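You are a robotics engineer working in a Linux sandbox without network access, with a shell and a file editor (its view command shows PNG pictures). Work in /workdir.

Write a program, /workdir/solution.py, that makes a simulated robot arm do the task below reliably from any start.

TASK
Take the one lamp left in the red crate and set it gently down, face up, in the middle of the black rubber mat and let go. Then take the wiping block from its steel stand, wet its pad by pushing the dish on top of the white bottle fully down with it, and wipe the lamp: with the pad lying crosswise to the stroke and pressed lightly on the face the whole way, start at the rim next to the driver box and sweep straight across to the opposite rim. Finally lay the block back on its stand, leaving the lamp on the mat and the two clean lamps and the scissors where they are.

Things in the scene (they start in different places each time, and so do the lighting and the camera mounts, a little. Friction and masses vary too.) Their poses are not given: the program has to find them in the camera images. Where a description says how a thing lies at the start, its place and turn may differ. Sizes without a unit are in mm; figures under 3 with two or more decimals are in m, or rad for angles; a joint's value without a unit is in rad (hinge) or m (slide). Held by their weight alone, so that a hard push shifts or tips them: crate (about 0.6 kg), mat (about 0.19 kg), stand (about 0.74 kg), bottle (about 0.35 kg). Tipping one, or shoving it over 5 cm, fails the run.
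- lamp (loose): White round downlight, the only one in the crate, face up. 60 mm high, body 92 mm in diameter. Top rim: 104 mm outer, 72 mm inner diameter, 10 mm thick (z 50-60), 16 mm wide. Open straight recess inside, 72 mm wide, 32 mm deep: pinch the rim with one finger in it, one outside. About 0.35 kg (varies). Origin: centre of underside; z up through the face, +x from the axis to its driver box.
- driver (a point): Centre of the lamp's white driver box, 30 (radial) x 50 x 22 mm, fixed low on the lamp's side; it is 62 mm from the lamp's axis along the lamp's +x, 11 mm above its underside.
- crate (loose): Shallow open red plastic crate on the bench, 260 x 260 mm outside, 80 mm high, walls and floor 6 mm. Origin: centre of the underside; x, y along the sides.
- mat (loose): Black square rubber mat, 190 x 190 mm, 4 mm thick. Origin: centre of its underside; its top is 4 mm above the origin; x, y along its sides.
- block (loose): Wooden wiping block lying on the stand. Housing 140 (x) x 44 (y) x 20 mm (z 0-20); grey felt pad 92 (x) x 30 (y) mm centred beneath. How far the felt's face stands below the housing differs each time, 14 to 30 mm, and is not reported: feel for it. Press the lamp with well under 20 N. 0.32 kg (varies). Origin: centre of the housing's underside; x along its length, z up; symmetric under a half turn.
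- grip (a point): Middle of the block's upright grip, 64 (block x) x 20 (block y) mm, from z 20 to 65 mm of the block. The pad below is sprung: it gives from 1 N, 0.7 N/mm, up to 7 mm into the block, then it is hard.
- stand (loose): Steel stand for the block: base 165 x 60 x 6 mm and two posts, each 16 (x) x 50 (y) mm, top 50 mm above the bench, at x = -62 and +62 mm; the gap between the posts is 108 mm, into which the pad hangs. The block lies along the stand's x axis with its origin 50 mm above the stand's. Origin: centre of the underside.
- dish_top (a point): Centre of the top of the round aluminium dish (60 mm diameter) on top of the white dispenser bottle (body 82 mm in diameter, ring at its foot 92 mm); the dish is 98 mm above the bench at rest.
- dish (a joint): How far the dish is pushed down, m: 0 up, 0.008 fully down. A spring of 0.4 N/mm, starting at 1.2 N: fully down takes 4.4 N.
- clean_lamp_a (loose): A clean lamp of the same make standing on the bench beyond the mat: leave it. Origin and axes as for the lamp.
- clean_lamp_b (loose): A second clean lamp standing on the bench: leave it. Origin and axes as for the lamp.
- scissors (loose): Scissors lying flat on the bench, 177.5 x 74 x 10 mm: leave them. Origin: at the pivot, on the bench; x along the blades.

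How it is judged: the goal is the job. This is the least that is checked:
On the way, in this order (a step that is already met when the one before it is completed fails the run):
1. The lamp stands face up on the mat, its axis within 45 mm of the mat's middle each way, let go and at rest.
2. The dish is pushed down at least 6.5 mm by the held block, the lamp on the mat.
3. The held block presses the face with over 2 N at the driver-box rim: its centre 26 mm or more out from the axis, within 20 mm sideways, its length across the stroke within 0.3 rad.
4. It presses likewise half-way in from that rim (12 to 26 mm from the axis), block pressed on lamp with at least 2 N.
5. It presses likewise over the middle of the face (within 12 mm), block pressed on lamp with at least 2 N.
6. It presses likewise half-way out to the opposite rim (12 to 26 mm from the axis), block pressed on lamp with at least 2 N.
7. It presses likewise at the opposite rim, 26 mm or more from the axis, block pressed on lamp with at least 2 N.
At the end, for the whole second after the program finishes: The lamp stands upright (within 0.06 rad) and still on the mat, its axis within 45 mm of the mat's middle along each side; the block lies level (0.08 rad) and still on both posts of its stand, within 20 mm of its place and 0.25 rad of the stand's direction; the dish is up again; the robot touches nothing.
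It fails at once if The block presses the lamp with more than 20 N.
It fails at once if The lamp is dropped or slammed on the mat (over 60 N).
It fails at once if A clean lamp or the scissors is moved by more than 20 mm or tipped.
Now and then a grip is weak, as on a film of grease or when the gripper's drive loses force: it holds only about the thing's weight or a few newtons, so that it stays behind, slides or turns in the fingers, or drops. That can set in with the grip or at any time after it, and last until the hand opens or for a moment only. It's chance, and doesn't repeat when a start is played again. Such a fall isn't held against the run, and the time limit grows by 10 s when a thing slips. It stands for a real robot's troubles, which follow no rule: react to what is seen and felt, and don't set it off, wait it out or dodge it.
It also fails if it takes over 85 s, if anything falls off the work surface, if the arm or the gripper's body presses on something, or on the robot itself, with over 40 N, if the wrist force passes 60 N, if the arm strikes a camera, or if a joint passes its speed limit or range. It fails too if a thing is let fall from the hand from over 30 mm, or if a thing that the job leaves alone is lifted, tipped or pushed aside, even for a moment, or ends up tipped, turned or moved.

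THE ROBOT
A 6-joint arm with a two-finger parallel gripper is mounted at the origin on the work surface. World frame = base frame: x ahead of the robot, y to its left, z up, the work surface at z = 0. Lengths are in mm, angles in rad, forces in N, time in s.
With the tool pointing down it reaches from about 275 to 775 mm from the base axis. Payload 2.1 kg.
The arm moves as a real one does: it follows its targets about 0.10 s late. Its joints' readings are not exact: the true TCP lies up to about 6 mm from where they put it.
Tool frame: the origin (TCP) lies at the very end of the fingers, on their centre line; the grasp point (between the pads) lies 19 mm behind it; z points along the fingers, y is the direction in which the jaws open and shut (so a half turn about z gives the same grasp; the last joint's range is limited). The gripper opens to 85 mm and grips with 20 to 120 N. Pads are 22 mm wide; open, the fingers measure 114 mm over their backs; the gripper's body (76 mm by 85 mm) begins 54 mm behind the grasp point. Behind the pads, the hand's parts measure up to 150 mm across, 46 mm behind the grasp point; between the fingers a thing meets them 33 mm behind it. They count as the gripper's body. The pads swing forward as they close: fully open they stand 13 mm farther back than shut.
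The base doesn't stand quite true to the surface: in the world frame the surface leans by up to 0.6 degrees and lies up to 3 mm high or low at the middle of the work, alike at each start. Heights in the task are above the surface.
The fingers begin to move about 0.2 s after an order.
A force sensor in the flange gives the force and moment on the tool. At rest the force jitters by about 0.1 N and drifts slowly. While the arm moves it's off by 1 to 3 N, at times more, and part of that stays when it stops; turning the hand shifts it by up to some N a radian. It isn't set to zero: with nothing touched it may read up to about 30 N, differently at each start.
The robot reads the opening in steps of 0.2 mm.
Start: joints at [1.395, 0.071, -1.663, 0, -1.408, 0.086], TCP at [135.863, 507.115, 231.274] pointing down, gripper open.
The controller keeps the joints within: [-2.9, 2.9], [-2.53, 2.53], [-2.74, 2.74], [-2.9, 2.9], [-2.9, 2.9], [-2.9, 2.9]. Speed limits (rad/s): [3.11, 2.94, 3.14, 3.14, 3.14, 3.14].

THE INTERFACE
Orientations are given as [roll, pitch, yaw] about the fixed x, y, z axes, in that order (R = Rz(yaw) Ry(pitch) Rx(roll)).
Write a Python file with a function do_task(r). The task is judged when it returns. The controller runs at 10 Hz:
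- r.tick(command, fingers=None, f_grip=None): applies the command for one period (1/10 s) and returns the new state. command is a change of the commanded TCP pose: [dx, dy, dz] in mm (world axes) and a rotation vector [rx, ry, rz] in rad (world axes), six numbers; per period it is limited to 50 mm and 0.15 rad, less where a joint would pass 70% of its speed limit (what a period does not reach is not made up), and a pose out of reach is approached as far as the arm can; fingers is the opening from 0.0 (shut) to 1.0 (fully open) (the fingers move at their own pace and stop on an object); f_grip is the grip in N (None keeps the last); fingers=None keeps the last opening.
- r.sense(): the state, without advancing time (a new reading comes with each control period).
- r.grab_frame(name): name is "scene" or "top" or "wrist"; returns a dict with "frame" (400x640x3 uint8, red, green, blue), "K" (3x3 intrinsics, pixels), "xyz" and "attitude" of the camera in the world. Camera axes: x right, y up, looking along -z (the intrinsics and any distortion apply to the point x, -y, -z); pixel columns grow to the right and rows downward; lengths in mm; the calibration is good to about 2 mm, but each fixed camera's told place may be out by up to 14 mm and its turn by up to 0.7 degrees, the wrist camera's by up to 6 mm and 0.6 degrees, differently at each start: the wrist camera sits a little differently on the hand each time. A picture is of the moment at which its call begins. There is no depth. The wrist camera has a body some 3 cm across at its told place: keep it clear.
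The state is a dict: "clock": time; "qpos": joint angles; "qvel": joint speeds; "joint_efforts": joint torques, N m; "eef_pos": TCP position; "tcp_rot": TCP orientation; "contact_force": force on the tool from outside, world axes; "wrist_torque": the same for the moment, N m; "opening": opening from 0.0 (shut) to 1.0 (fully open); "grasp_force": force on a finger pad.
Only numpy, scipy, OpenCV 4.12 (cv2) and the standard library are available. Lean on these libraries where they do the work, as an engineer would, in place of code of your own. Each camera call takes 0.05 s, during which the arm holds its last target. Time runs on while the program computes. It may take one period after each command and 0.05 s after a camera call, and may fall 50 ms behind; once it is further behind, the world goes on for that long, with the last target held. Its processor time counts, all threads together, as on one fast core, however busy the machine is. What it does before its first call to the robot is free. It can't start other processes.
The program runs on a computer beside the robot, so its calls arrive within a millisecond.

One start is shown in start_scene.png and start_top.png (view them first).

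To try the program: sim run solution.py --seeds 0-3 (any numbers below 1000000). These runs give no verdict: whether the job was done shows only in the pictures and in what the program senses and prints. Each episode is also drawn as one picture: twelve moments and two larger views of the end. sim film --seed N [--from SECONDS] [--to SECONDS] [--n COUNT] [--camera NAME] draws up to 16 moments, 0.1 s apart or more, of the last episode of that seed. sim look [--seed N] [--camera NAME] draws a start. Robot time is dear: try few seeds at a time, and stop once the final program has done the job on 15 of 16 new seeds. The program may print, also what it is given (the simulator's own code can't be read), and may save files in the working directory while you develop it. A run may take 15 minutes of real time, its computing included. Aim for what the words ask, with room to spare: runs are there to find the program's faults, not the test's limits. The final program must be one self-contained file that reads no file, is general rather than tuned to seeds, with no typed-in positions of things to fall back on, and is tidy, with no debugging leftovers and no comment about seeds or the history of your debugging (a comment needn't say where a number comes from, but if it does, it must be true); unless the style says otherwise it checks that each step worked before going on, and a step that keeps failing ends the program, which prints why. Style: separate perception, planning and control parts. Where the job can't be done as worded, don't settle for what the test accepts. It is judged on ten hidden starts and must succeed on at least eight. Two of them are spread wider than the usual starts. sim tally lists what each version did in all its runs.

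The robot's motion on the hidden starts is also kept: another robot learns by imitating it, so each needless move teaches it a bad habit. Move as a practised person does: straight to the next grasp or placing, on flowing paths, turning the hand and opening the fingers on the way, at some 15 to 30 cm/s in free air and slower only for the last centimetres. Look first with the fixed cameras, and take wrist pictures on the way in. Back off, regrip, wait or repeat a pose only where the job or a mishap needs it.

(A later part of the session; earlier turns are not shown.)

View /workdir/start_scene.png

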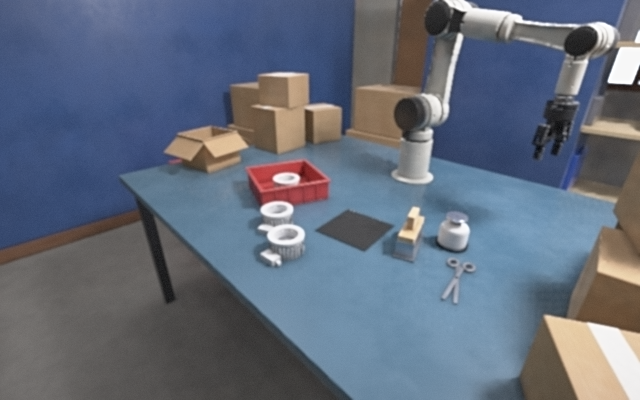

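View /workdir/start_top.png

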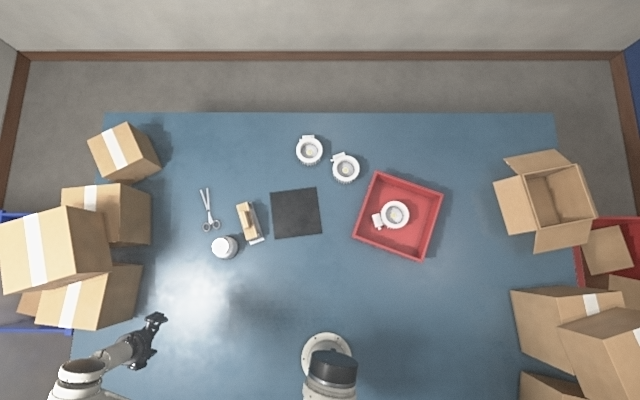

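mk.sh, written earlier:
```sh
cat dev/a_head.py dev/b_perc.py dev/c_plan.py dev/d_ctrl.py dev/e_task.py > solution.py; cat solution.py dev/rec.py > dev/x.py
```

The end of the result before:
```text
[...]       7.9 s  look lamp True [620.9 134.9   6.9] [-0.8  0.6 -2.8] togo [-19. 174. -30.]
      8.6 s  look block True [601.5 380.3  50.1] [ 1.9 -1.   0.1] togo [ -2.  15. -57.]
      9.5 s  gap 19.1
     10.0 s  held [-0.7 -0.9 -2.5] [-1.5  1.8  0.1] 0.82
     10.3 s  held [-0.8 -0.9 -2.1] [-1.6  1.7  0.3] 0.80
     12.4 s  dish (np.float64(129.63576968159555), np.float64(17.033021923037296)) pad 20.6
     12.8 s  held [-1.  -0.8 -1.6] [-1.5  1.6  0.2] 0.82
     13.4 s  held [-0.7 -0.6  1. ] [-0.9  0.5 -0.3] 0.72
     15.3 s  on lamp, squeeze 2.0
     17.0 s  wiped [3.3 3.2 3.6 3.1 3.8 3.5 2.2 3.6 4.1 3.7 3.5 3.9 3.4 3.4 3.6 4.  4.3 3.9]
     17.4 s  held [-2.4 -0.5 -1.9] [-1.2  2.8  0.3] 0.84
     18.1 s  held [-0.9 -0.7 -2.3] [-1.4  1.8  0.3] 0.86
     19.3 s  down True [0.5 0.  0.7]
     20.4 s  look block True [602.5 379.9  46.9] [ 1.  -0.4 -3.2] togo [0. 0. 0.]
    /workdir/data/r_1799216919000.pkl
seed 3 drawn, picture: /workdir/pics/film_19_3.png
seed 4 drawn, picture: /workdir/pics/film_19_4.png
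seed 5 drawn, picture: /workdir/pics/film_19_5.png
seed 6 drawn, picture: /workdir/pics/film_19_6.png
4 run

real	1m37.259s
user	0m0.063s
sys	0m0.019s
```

```bash
cd /workdir; python3 dev/plot.py data/r_1799216936857.pkl data/r_1799216924993.pkl data/r_1799216919000.pkl
```

View /workdir/pics/a.png

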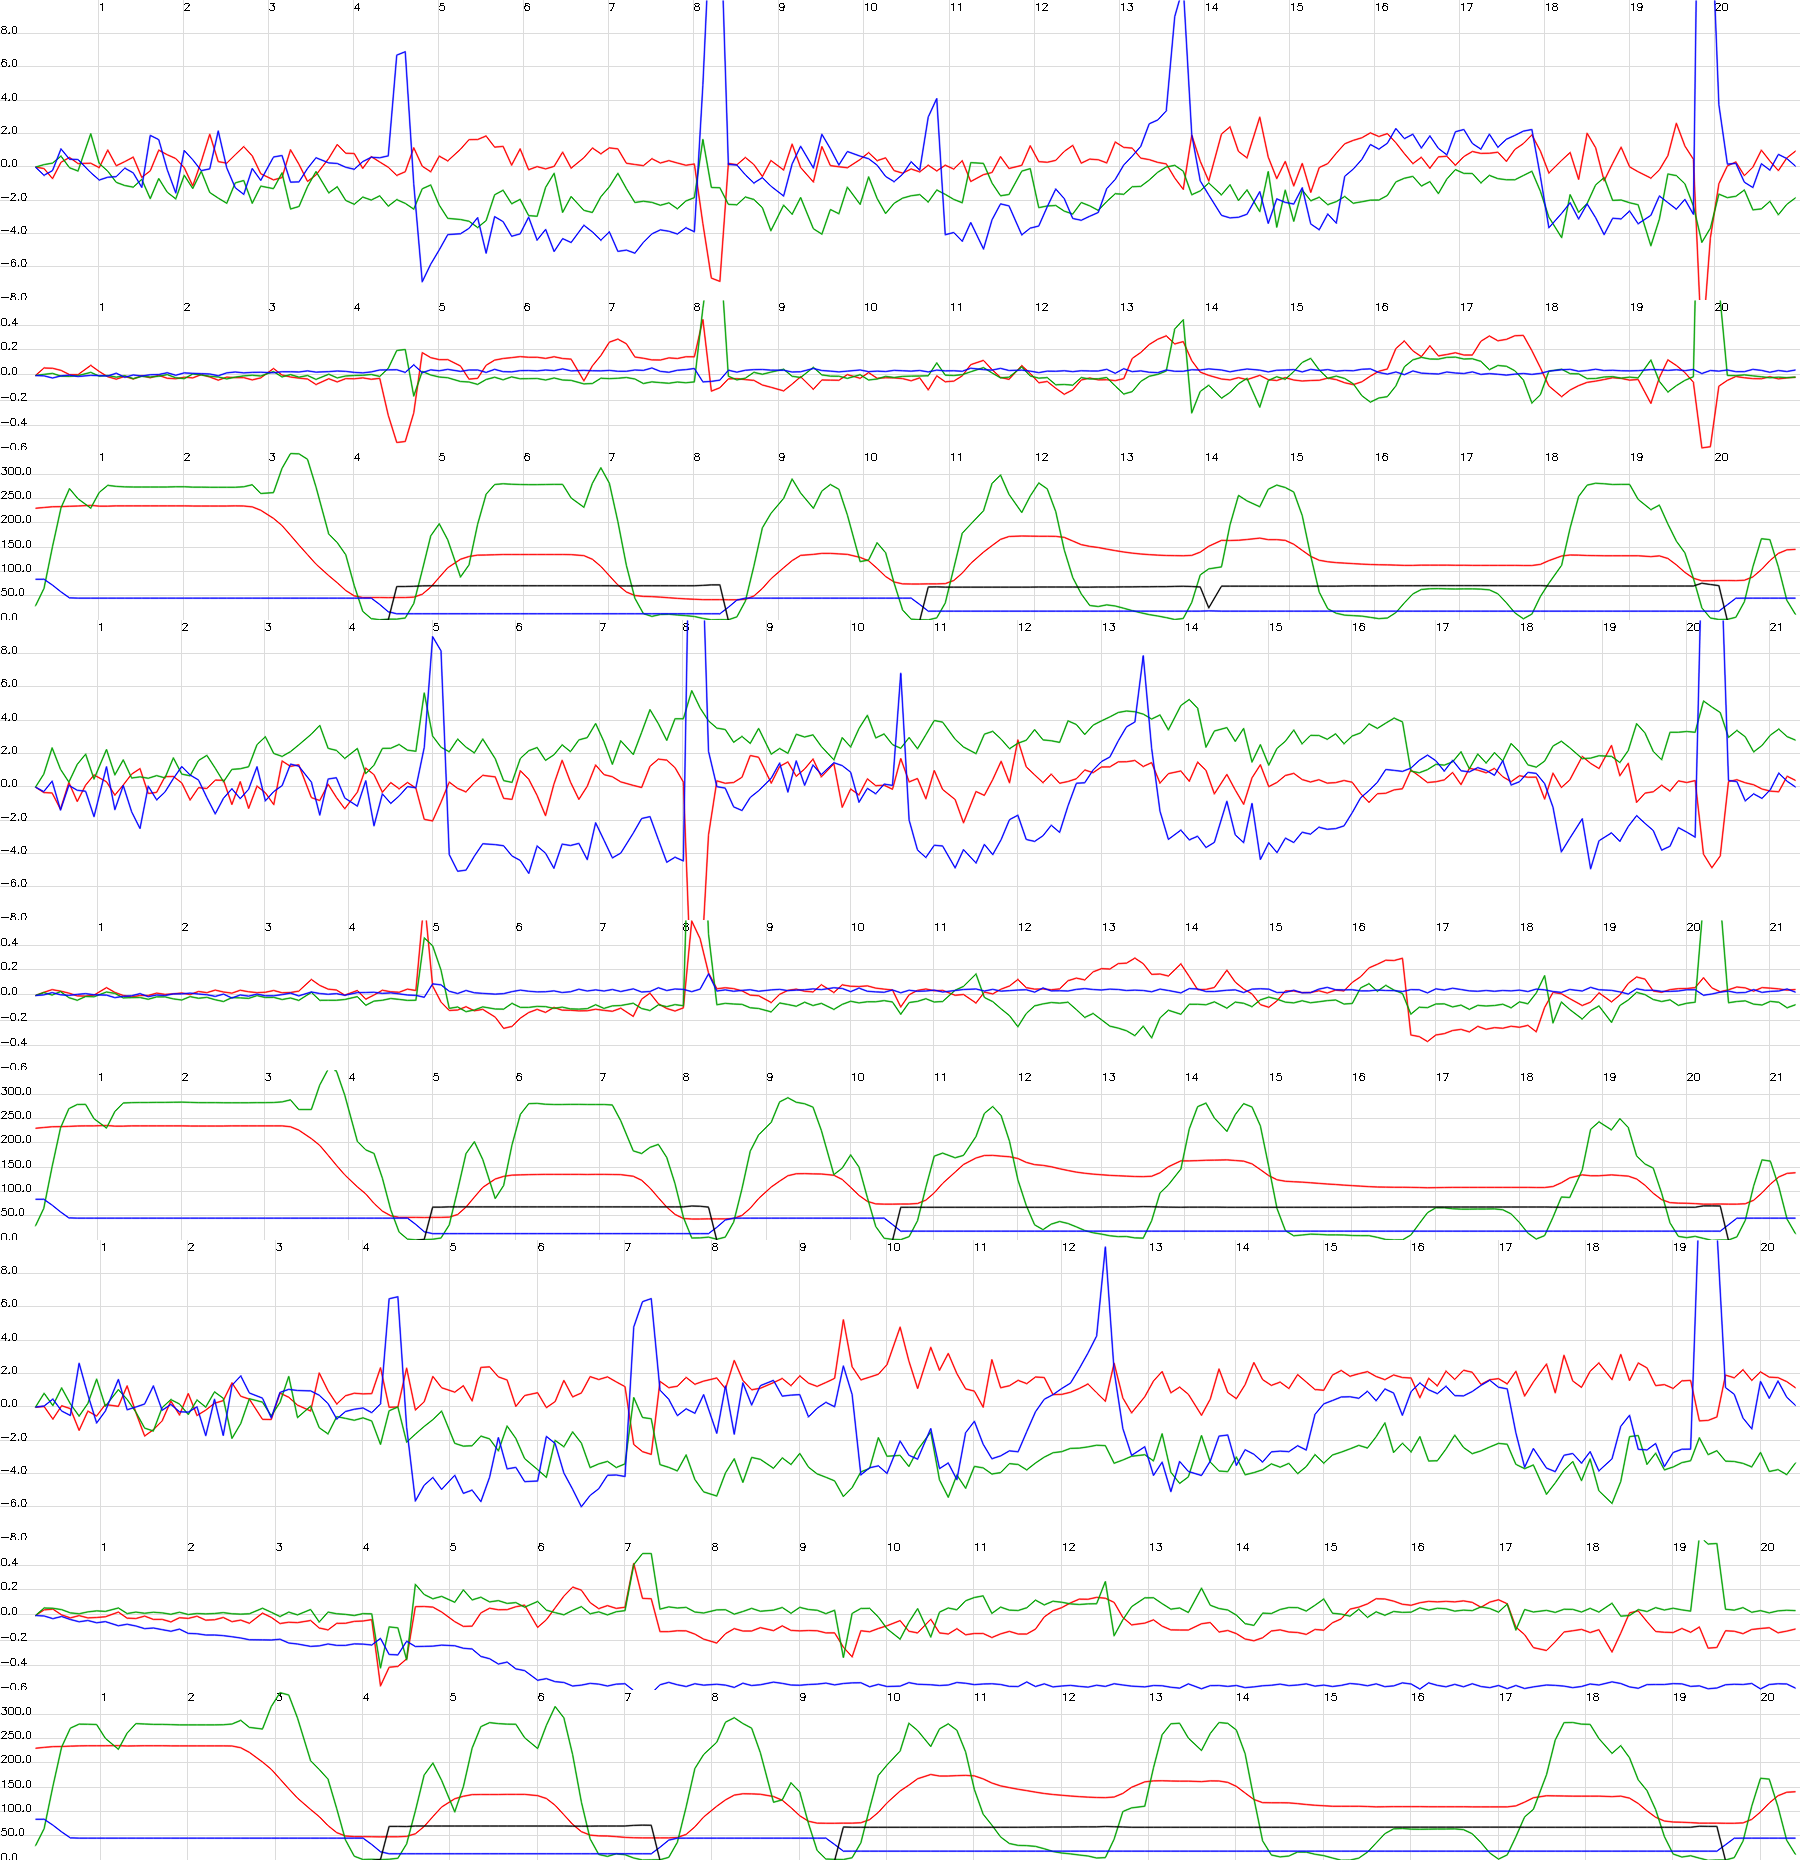

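```bash
cd /workdir; cat > dev/lib.py <<'E'
exec(open('solution.py').read()+open('dev/viz.py').read())
import glob,pickle,time,sys
np.set_printoptions(precision=1,suppress=True,linewidth=250)
V=lambda s:View(s['frame'],s['K'],pose_from_angles(s['xyz'],s['attitude']))
told=pose_from_angles((80.19,15.91,-141.93),(2.8268,-.0002,1.5716))
def wrists(f):
    d=pickle.load(open(f,'rb'));W=[x for x in d['shots'] if x[0]=='wrist'];mount=calibrate_mount(W[0][1]['frame'],W[0][1]['K'],told);o=[]
    for n,w,s in W[1:]:
        tool=pose_from_angles(w['xyz'],w['attitude'])@np.linalg.inv(told)
        v=View(w['frame'],w['K'],tool@mount,[(tool,hand_solids(s['opening']*85))]);v.tool=tool;v.s=s;o.append(v)
    return d,o
E
cat > dev/t4.py <<'E'
exec(open('dev/lib.py').read())
ims=[]
for f in sorted(glob.glob('data/r_*.pkl')):
    d,W=wrists(f);H=[v for v in W if 17<v.s['opening']*85<22]
    for v in (H[0],H[3],H[5]):
        g=choose_block_grip(v.tool@POINT_DOWN,0);p=v.tool@np.linalg.inv(make_pose((0,0,26))@POINT_DOWN)
        q,s=fit_pose(v,BLOCK,p,ANY_WAY,(8,5,3,2));im=big(v,3);draw(im,v,BLOCK,q,3);ims.append(im[300:1150,700:1020])
sheet(ims,6,'pics/a.png')
E
python3 dev/t4.py
```

View /workdir/pics/a.png

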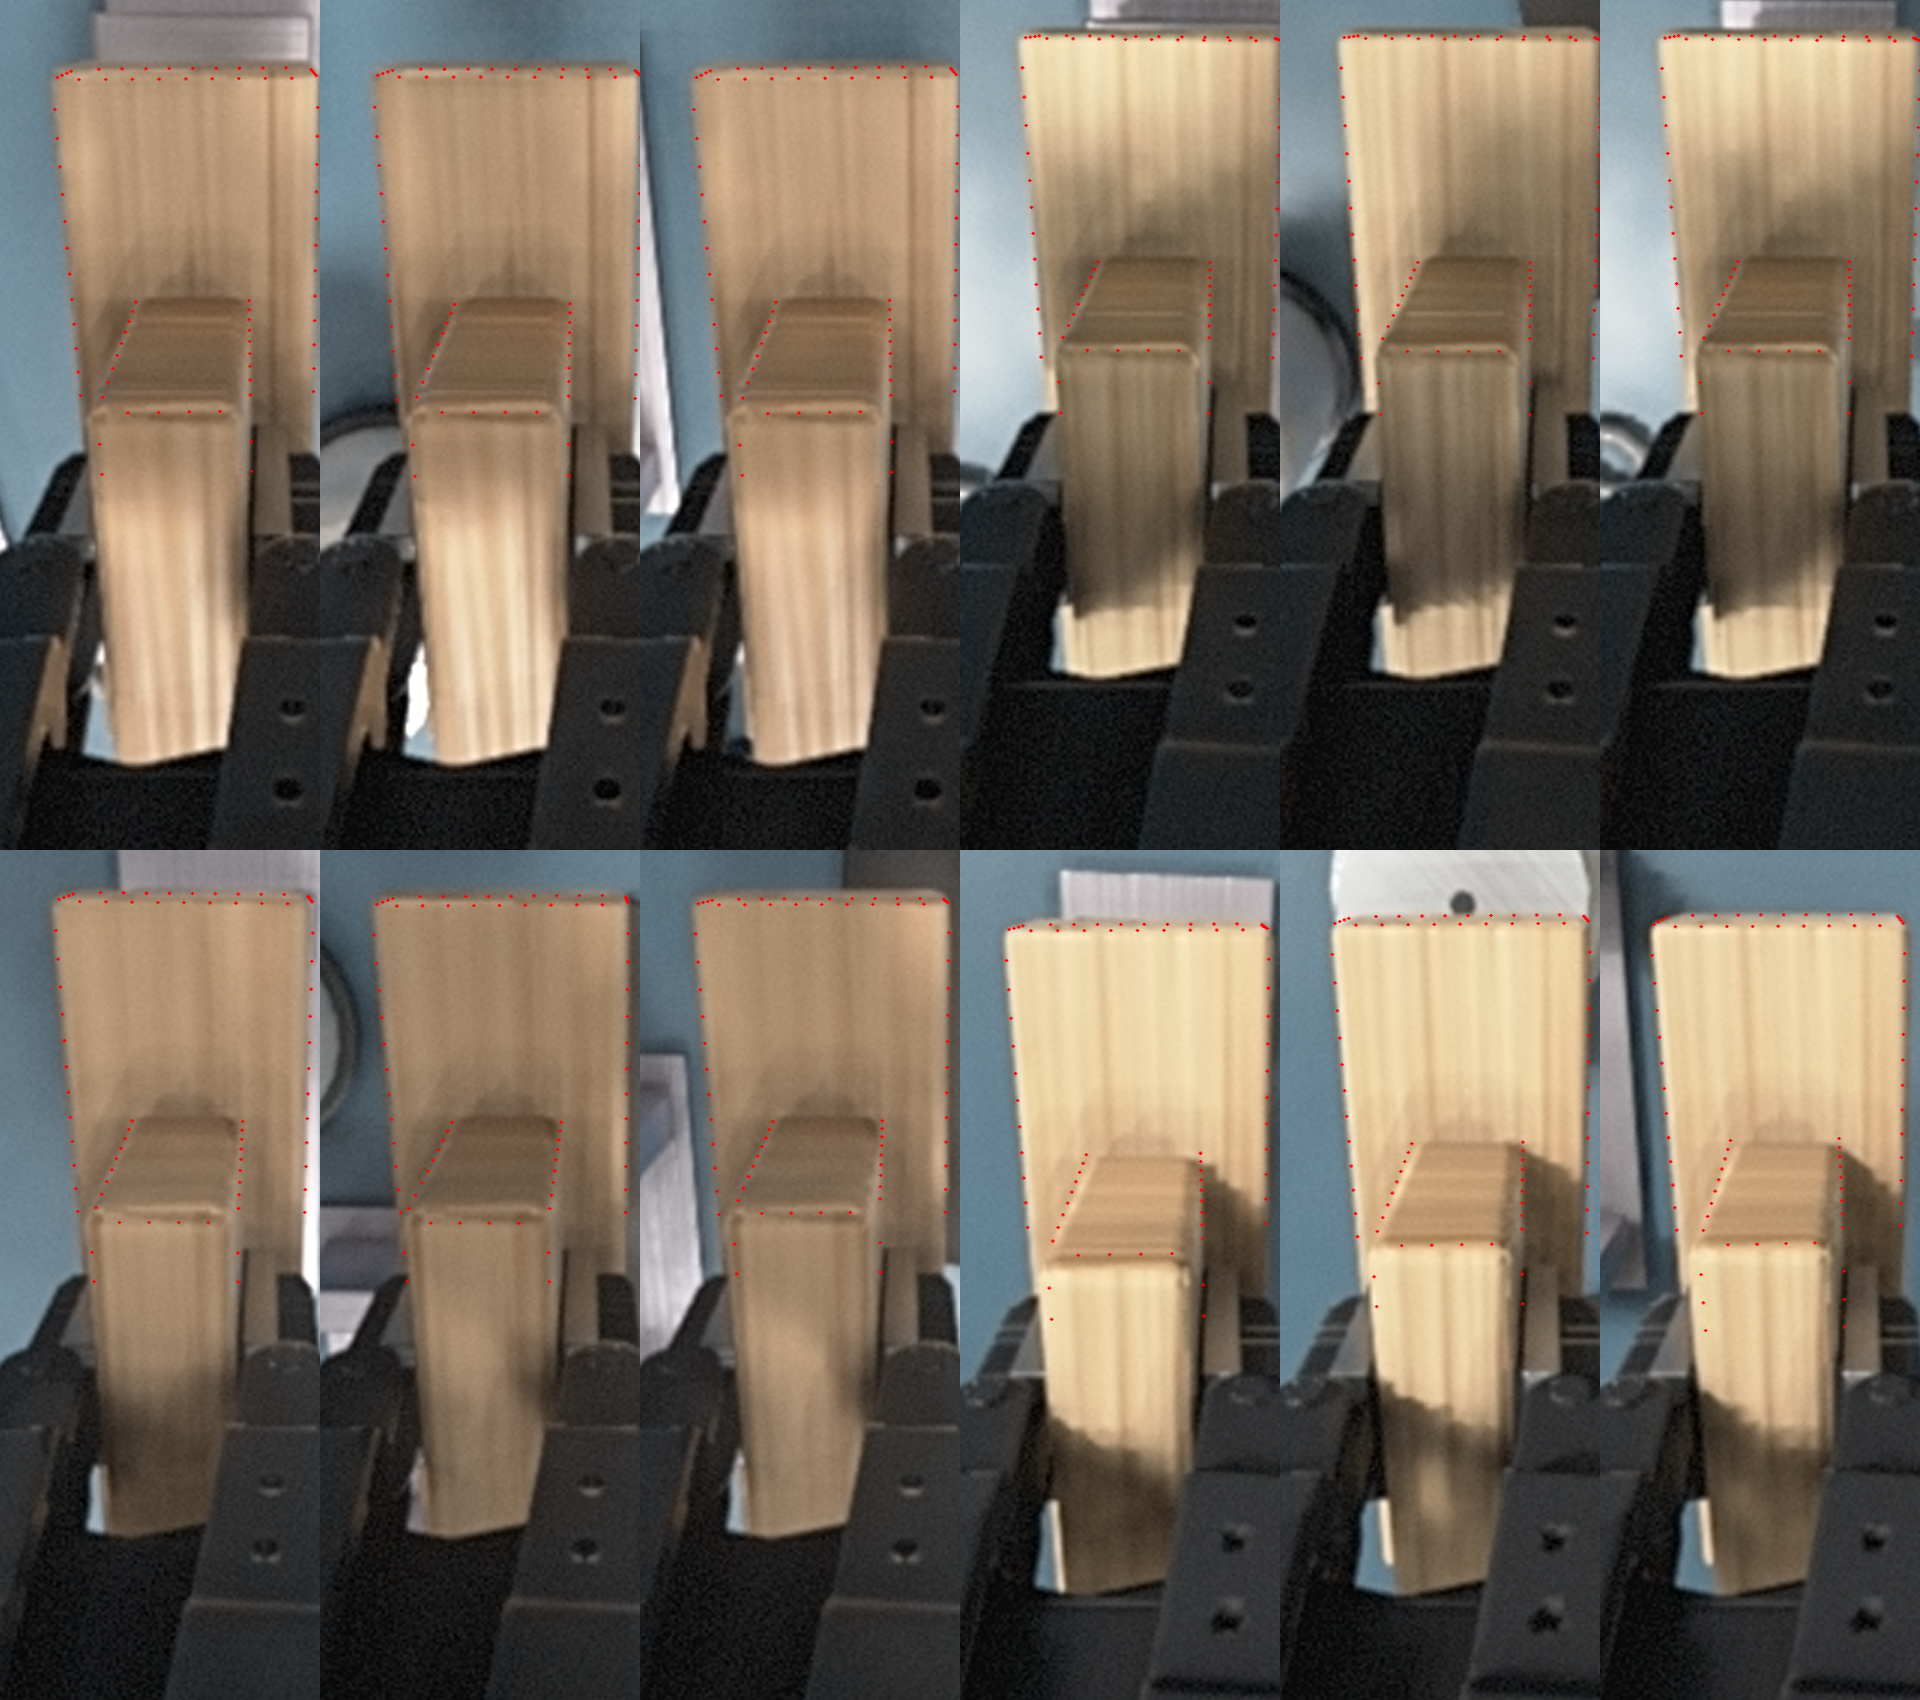

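```bash
cd /workdir; python3 - <<'E'
s=open('dev/b_perc.py').read()
s=s.replace('''        jacobian = np.hstack([slide, np.cross(world - pose[:3, 3], slide)])
''','''        jacobian = np.hstack([slide @ pose[:3, :3],
                              np.cross(world - pose[:3, 3], slide) @ pose[:3, :3]])
''').replace('''        pose = pose.copy()
        pose[:3, :3] = Rotation.from_rotvec(step[3:]).as_matrix() @ pose[:3, :3]
        pose[:3, 3] += step[:3]
''','''        pose = pose @ pose_from_angles(step[:3], step[3:])
''').replace("x, y, z and turns about them.","along and about its own x, y and z.")
open('dev/b_perc.py','w').write(s)
E
sh dev/mk.sh; cat > dev/t4.py <<'E'
exec(open('dev/lib.py').read())
def mk(i,foot,sp):
    H=Box((-70+i,-22+i,i),(70-i,22-i,20-i));G=Box((-32+i,-10+i,20-i),(32-i,10-i,65-i))
    E=[H.edges(5),G.edges(sp,bottom=False)]
    if foot:E+=[line((x,-8,20),(x,8,20),2) for x in(-32,32)]
    return Shape(E,(H,G))
R=[wrists(f)[1] for f in sorted(glob.glob('data/r_*.pkl')+glob.glob('data/old/r_*.pkl'))]
for i,foot,sp,S in [(0,0,5,(6,1.5,8,.02,.15,.02)),(0,1,3,(6,1.5,8,.02,.15,.02)),(.4,1,3,(6,1.5,8,.02,.15,.02)),(.4,1,3,(6,1.5,8,.003,.15,.02)),(.7,1,3,(6,1.5,8,.003,.15,.02)),(.4,1,3,(6,1.5,8,.003,.01,.02))]:
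  B=mk(i,foot,sp);print(i,foot,sp,S)
  for k,W in enumerate(R):
    H=[v for v in W if 17<v.s['opening']*85<22];o=[]
    for v in H:
        p=v.tool@np.linalg.inv(make_pose((0,0,30 if k<3 else 26))@POINT_DOWN)
        q,s=fit_pose(v,B,p,S,(8,5,3,2));e=np.linalg.inv(p)@q
        o.append([*e[:3,3],*np.degrees(Rotation.from_matrix(e[:3,:3]).as_rotvec()),s*10])
    o=np.array(o);print('  ',o.mean(0),o.std(0),o[-6:,2])
E
python3 dev/t4.py
```

```text
0 0 5 (6, 1.5, 8, 0.02, 0.15, 0.02)
   [-0.4  0.3  2.9  0.9  1.6  0.2  7.3] [0.4 0.3 1.5 0.2 0.4 0.1 0.5] [-1.2  2.6  3.8  3.   1.9  3.5]
   [0.3 0.4 1.5 1.1 0.3 0.4 7.7] [0.2 0.2 0.7 0.7 0.4 0.2 0.4] [0.4 2.4 2.4 2.3 1.3 1.7]
   [-0.2  0.3  1.3  0.9  0.6  0.3  7.3] [0.9 0.2 1.7 0.3 1.  0.1 0.5] [2.4 0.4 1.5 4.2 4.3 4.2]
   [ 1.1  0.6 -1.5  1.1 -1.7  0.2  8. ] [0.6 0.1 1.3 0.2 0.7 0.2 0.5] [-2.8 -2.1 -1.2  1.1 -1.7 -2.3]
   [ 2.2  0.3  1.8  1.  -0.5 -0.2  8.1] [0.  0.1 0.7 0.1 0.2 0.1 0.6] [2.  0.8 1.4 2.9 2.3 1.3]
   [ 3.3  0.1  0.1  0.3 -2.2 -0.   7.6] [0.6 0.2 0.7 0.7 0.8 0.3 0.7] [ 0.6 -1.1  0.9 -0.4  0.3  0.6]
   [-0.1  0.8 -2.8  1.6 -1.   0.5  8.2] [0.6 0.4 3.2 0.3 1.  0.2 0.7] [ 1.8 -0.9 -1.1 -3.3 -5.6 -7.9]
0 1 3 (6, 1.5, 8, 0.02, 0.15, 0.02)
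   [-0.3  0.3  2.6  1.1  1.3  0.2  7.1] [0.3 0.3 1.6 0.3 0.4 0.1 0.3] [-2.   2.6  4.1  3.1  2.2  3.6]
   [0.2 0.4 1.7 1.1 0.4 0.5 7.7] [0.1 0.3 0.3 0.8 0.1 0.2 0.4] [1.3 1.8 2.3 2.3 2.1 1.9]
   [-0.4  0.4  1.   1.2  0.7  0.3  7. ] [0.7 0.2 1.8 0.3 0.8 0.2 0.6] [2.2 2.2 0.1 3.7 1.9 4. ]
   [ 0.8  0.5 -0.1  0.9 -1.   0.1  7.9] [0.1 0.1 1.  0.2 0.3 0.2 0.2] [-1.6 -0.1  0.   1.1  1.  -1. ]
   [ 2.3  0.4  1.6  1.  -0.8 -0.3  8.2] [0.3 0.1 0.6 0.1 0.8 0.1 0.5] [2.  1.6 1.3 2.5 0.6 1.7]
   [ 3.5  0.1 -0.1  0.3 -2.8  0.   7.7] [0.2 0.2 0.8 0.7 0.2 0.4 0.6] [ 1.4 -0.1 -0.4 -1.  -0.  -0.6]
   [-0.4  0.4 -0.7  1.5 -0.2  0.4  7.4] [0.6 0.4 1.7 0.5 0.7 0.4 0.6] [ 2.5 -0.7 -0.3 -0.4 -3.4 -1.6]
0.4 1 3 (6, 1.5, 8, 0.02, 0.15, 0.02)
   [0.3 0.2 5.  1.5 1.6 0.3 7.7] [0.3 0.2 0.8 0.3 0.5 0.2 0.4] [3.2 5.1 6.4 4.5 3.6 6. ]
   [ 0.6 -0.   4.5  0.2  1.2  0.3  7.7] [0.1 0.2 0.4 0.3 0.2 0.3 0.4] [4.4 5.  5.  5.1 4.7 4.9]
   [-0.2  0.3  2.9  1.8  1.2  0.6  7. ] [0.5 0.2 1.9 0.3 0.8 0.3 0.5] [ 5.2  5.3 -0.2 -0.6  2.5  7. ]
   [ 1.2  0.2  2.3  0.1 -0.3  0.1  8. ] [0.2 0.2 0.7 0.6 0.1 0.1 0.3] [1.6 2.  2.6 2.1 3.6 2.1]
   [ 2.6  0.3  4.3  1.4 -0.  -0.3  8.7] [0.2 0.1 0.6 0.1 0.5 0.1 0.2] [4.8 3.8 3.7 5.3 4.2 4.1]
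   [ 3.9 -0.2  3.  -0.4 -1.8 -0.   8.4] [0.2 0.1 0.5 0.1 0.1 0.2 0.2] [3.8 3.4 2.1 2.8 3.1 2.7]
   [-0.2  0.1  1.3  1.2  0.6  0.4  7.3] [0.5 0.3 3.7 0.6 1.7 0.2 0.4] [ 8.  -3.1 -2.8  1.9  1.4  2.4]
0.4 1 3 (6, 1.5, 8, 0.003, 0.15, 0.02)
   [ 0.7 -1.3  5.1  0.1  1.   1.   6.5] [0.2 0.1 1.8 0.  1.  0.3 0.5] [3.8 4.4 4.6 3.6 3.5 8.1]
   [ 0.6 -0.2  4.5 -0.   1.2  0.3  7.8] [0.1 0.2 0.3 0.  0.1 0.3 0.4] [4.5 4.5 4.7 4.6 4.7 5.7]
   [ 0.  -1.   3.3  0.   1.1  0.8  6.1] [0.6 0.4 4.2 0.  1.4 0.5 0.5] [ 7.1  3.8 -4.1 -1.   9.8 -0.3]
   [ 1.2  0.2  2.4 -0.  -0.2  0.   8.1] [0.2 0.1 0.7 0.  0.1 0.1 0.3] [1.8 2.  2.5 2.  3.8 2.2]
   [ 2.6 -0.5  5.   0.  -0.1 -0.3  7.7] [0.2 0.4 1.9 0.  0.8 0.1 0.7] [4.5 9.1 5.1 4.5 3.  4. ]
   [ 3.9  0.1  3.  -0.  -1.8 -0.2  8. ] [0.2 0.1 0.6 0.  0.1 0.2 0.2] [4.  3.5 2.1 2.9 3.  2.7]
   [ 0.  -0.3 -1.9  0.  -0.7  0.6  7.3] [0.6 0.3 1.4 0.  1.1 0.4 0.3] [-1.1 -3.1 -2.8  0.1 -3.7 -0.8]
0.7 1 3 (6, 1.5, 8, 0.003, 0.15, 0.02)
   [ 0.4 -0.3  3.   0.   0.8 -0.2  7. ] [0.3 0.2 1.7 0.  0.7 0.4 0.3] [2.5 2.  3.2 2.1 4.  2. ]
   [ 0.8 -0.3  6.7 -0.   1.9  0.1  7.6] [0.1 0.2 0.6 0.  0.3 0.3 0.4] [6.7 6.7 5.5 5.9 6.7 8.3]
   [ 0.4 -1.2  4.3  0.   1.1  0.8  6.3] [0.5 0.7 2.1 0.  0.8 0.5 0.4] [3.1 0.1 0.4 6.4 3.5 3.3]
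   [ 1.5  0.   5.5  0.   0.7 -0.   7.7] [0.3 0.1 0.6 0.  0.3 0.1 0.3] [5.1 4.7 5.6 5.7 6.5 5.2]
   [ 3.1 -0.2  5.7 -0.  -0.4 -0.2  8. ] [0.1 0.1 0.8 0.  0.5 0.2 0.3] [5.4 5.1 5.6 7.4 5.4 5.3]
   [ 4.2 -0.2  5.8 -0.  -1.  -0.1  8.4] [0.2 0.1 0.7 0.  0.2 0.2 0.4] [6.6 6.4 4.5 6.  6.  5.6]
   [-0.  -0.6  2.8  0.   1.1  0.8  6.9] [0.7 0.3 3.8 0.  1.5 0.2 0.7] [11.2 -0.   1.9  2.   0.5  1.4]
0.4 1 3 (6, 1.5, 8, 0.003, 0.01, 0.02)
   [ 0.9 -1.3  3.5  0.1  0.   1.1  6.6] [0.2 0.2 0.5 0.  0.1 0.3 0.4] [3.6 2.7 3.5 3.4 2.9 4. ]
   [ 0.9 -0.1  3.5 -0.   0.4  0.3  7.7] [0.1 0.2 0.3 0.  0.2 0.3 0.4] [3.6 3.6 3.7 3.2 3.4 4.6]
   [-0.4 -1.1 -0.5  0.  -0.   0.9  6.2] [0.7 0.3 2.3 0.  0.1 0.4 0.5] [-3.4 -3.3 -3.8  0.7  4.2  0.8]
   [ 1.1  0.2  2.6 -0.  -0.1  0.   8.2] [0.2 0.1 0.6 0.  0.1 0.1 0.3] [2.  2.2 2.6 2.3 3.8 2.5]
   [ 2.5 -0.6  5.5  0.   0.1 -0.2  7.7] [0.1 0.4 1.9 0.  0.1 0.2 0.5] [4.3 8.4 4.7 4.  7.8 3.9]
   [ 3.3 -0.   4.3 -0.  -0.2 -0.1  8. ] [0.3 0.1 0.5 0.  0.2 0.2 0.2] [5.2 4.6 3.5 4.3 4.1 3.8]
   [ 0.1 -0.5 -0.5  0.  -0.2  0.7  6.7] [0.3 0.2 0.4 0.  0.3 0.3 0.4] [ 0.2 -0.5 -0.4 -0.3 -1.2 -0.7]
```

```bash
cd /workdir; cat >> dev/b_perc.py <<'E'
class BlockTracker:
    """Follows the block in the fingers by its grain and outline, from a picture at the grip.

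    The pads leave it three ways to move: along its length, up or down, and in pitch.
    """

    PIVOT = np.array([0.0, 0.0, 45.0])

    def __init__(self, view, grip):
        self.grip, self.shift = grip, np.zeros(3)
        faces = [np.mgrid[10:75:2.5, -25:26:1.5, 20:21], np.mgrid[32:33, -9:10:1.5, 21:65:1.5],
                 np.mgrid[10:32:2.0, -9:10:1.0, GRIP_TOP:GRIP_TOP + 1]]
        points = np.vstack([face.reshape(3, -1).T for face in faces])
        self.points = points[view.sees(BLOCK, view.tool @ np.linalg.inv(grip), points)]
        self.on_wood = (np.abs(self.points[:, 1]) < 19) & (self.points[:, 0] < 67)
        self.reference = self.appearance(view, self.features(view, 1.0), np.zeros((1, 3)))[0]
        self.blurred = self.appearance(view, self.features(view, 2.5), np.zeros((1, 3)))[0]

    @staticmethod
    def features(view, blur):
        light = np.log(view.image[..., 0].astype(np.float32) + 10)
        grain = cv2.GaussianBlur(light, (0, 0), blur) - cv2.GaussianBlur(light, (0, 0), 2.5 * blur)
        wood = cv2.GaussianBlur(is_wood(view.image).astype(np.float32), (0, 0), blur)
        return cv2.merge([np.tanh(grain / 0.02), wood])

    def motion(self, shift):
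        turn = pose_from_angles(self.PIVOT + [shift[0], 0, shift[1]], (0, shift[2], 0))
        return turn @ make_pose(-self.PIVOT)

    def appearance(self, view, features, shifts):
        x, y, z = (self.points - self.PIVOT).T
        along, up, pitch = shifts.T[:, :, None]
        moved = np.stack([along + np.cos(pitch) * x + np.sin(pitch) * z, y + 0 * pitch,
                          up - np.sin(pitch) * x + np.cos(pitch) * z], axis=2) + self.PIVOT
        pixels = view.project(transform(view.tool @ np.linalg.inv(self.grip), moved.reshape(-1, 3)))
        seen = cv2.remap(features, pixels.reshape(len(shifts), -1, 2).astype(np.float32), None,
                         cv2.INTER_LINEAR)
        parts = [seen[:, self.on_wood, 0], seen[:, :, 1]]
        parts = [part - part.mean(1, keepdims=True) for part in parts]
        return np.hstack([part / (np.linalg.norm(part, axis=1, keepdims=True) + 1e-6)
                          for part in parts]) / np.sqrt(2)

    def polish(self, view, features, shift):
        around = np.mgrid[-1:2, -1:2, -1:2].reshape(3, -1).T * [0.5, 1.0, 0.012]
        for size in (2, 2, 2, 1, 1, 1, 0.5, 0.5):
            scores = self.appearance(view, features, shift + size * around) @ self.reference
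            shift = shift + size * around[scores.argmax()]
        return shift, scores.max()

    def update(self, view):
        """The tool's present pose in the block's frame, and how well the picture matches it."""
        features = self.features(view, 1.0)
        shift, score = self.polish(view, features, self.shift)
        if score < 0.75:
            grid = np.mgrid[-8:9:4.0, -30:9:6.0, -0.48:0.5:0.06].reshape(3, -1).T
            scores = self.appearance(view, self.features(view, 2.5), grid) @ self.blurred
            fits = [self.polish(view, features, grid[i]) for i in np.argsort(-scores)[:3]]
            shift, score = max(fits + [(shift, score)], key=lambda fit: fit[1])
        self.shift = shift
        return np.linalg.inv(self.motion(shift)) @ self.grip, score


E
sh dev/mk.sh; cat > dev/t4.py <<'E'
exec(open('dev/lib.py').read())
R=[wrists(f)[1] for f in sorted(glob.glob('data/r_*.pkl')+glob.glob('data/old/r_*.pkl'))]
for k,W in enumerate(R):
    H=[v for v in W if 17<v.s['opening']*85<22];o=[]
    p=H[0].tool@np.linalg.inv(make_pose((0,0,30 if k<3 else 26))@POINT_DOWN)
    q,s=fit_pose(H[0],BLOCK,p,(4,1.5,.5,.003,.003,.01),(8,5,3,2))
    T=BlockTracker(H[0],np.linalg.inv(q)@H[0].tool);print(len(T.points))
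    for v in H[-7:]:
        t=time.process_time();g,s=T.update(v);o.append('%s %.2f %d'%(T.shift*[1,1,57],s,(time.process_time()-t)*1e3))
    print(' | '.join(o))
E
python3 dev/t4.py
```

```text
1260
[-0.2  0.   0.3] 0.95 61 | [-0.2 -0.5  0. ] 0.94 60 | [0.  0.5 0.3] 0.93 59 | [0. 0. 0.] 0.96 61 | [0.5 1.  0. ] 0.93 60 | [0.5 1.  0. ] 0.90 62 | [0.8 2.  0.3] 0.91 60
1254
[-0.2 -0.5  0. ] 0.93 61 | [-0.2 -0.5  0. ] 0.91 61 | [-0.2 -0.5  0. ] 0.89 60 | [-0.2 -0.5  0. ] 0.87 60 | [0. 0. 0.] 0.89 61 | [0.2 0.5 0. ] 0.85 61 | [0.8 2.  0.3] 0.76 60
1246
[0.  2.  0.3] 0.91 61 | [0.  2.  0.3] 0.88 62 | [ 0.   1.5 -0.3] 0.90 63 | [ 0.   1.5 -0.3] 0.87 64 | [ 0.   1.5 -0.3] 0.93 60 | [0.5 3.  0. ] 0.91 60 | [0.8 3.5 0. ] 0.89 61
1226
[0. 0. 0.] 1.00 60 | [0. 0. 0.] 0.98 69 | [-0.2 -0.5  0. ] 0.96 67 | [-0.2 -0.5  0. ] 0.97 58 | [0.8 2.  0.3] 0.91 61 | [0. 0. 0.] 0.97 59
1239
[0. 0. 0.] 1.00 52 | [0. 0. 0.] 0.98 38 | [0. 0. 0.] 0.94 45 | [0.5 1.5 0. ] 0.90 58 | [0.5 1.5 0. ] 0.90 61 | [0. 0. 0.] 0.96 59
1236
[0. 0. 0.] 1.00 51 | [-0.2 -0.5  0. ] 0.98 41 | [-0.2 -0.5  0. ] 0.96 44 | [-0.2 -0.5  0. ] 0.93 40 | [0.2 1.  0.3] 0.94 42 | [0.  0.5 0.3] 0.92 39
1201
[0. 0. 0.] 1.00 45 | [0.2 0.5 0. ] 0.97 57 | [0.5 1.  0. ] 0.95 58 | [ 0.8 -5.5 -0.7] 0.95 47 | [ 1.2 -4.  -0.3] 0.89 55 | [ 0.8 -5.5 -0.7] 0.96 59
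```

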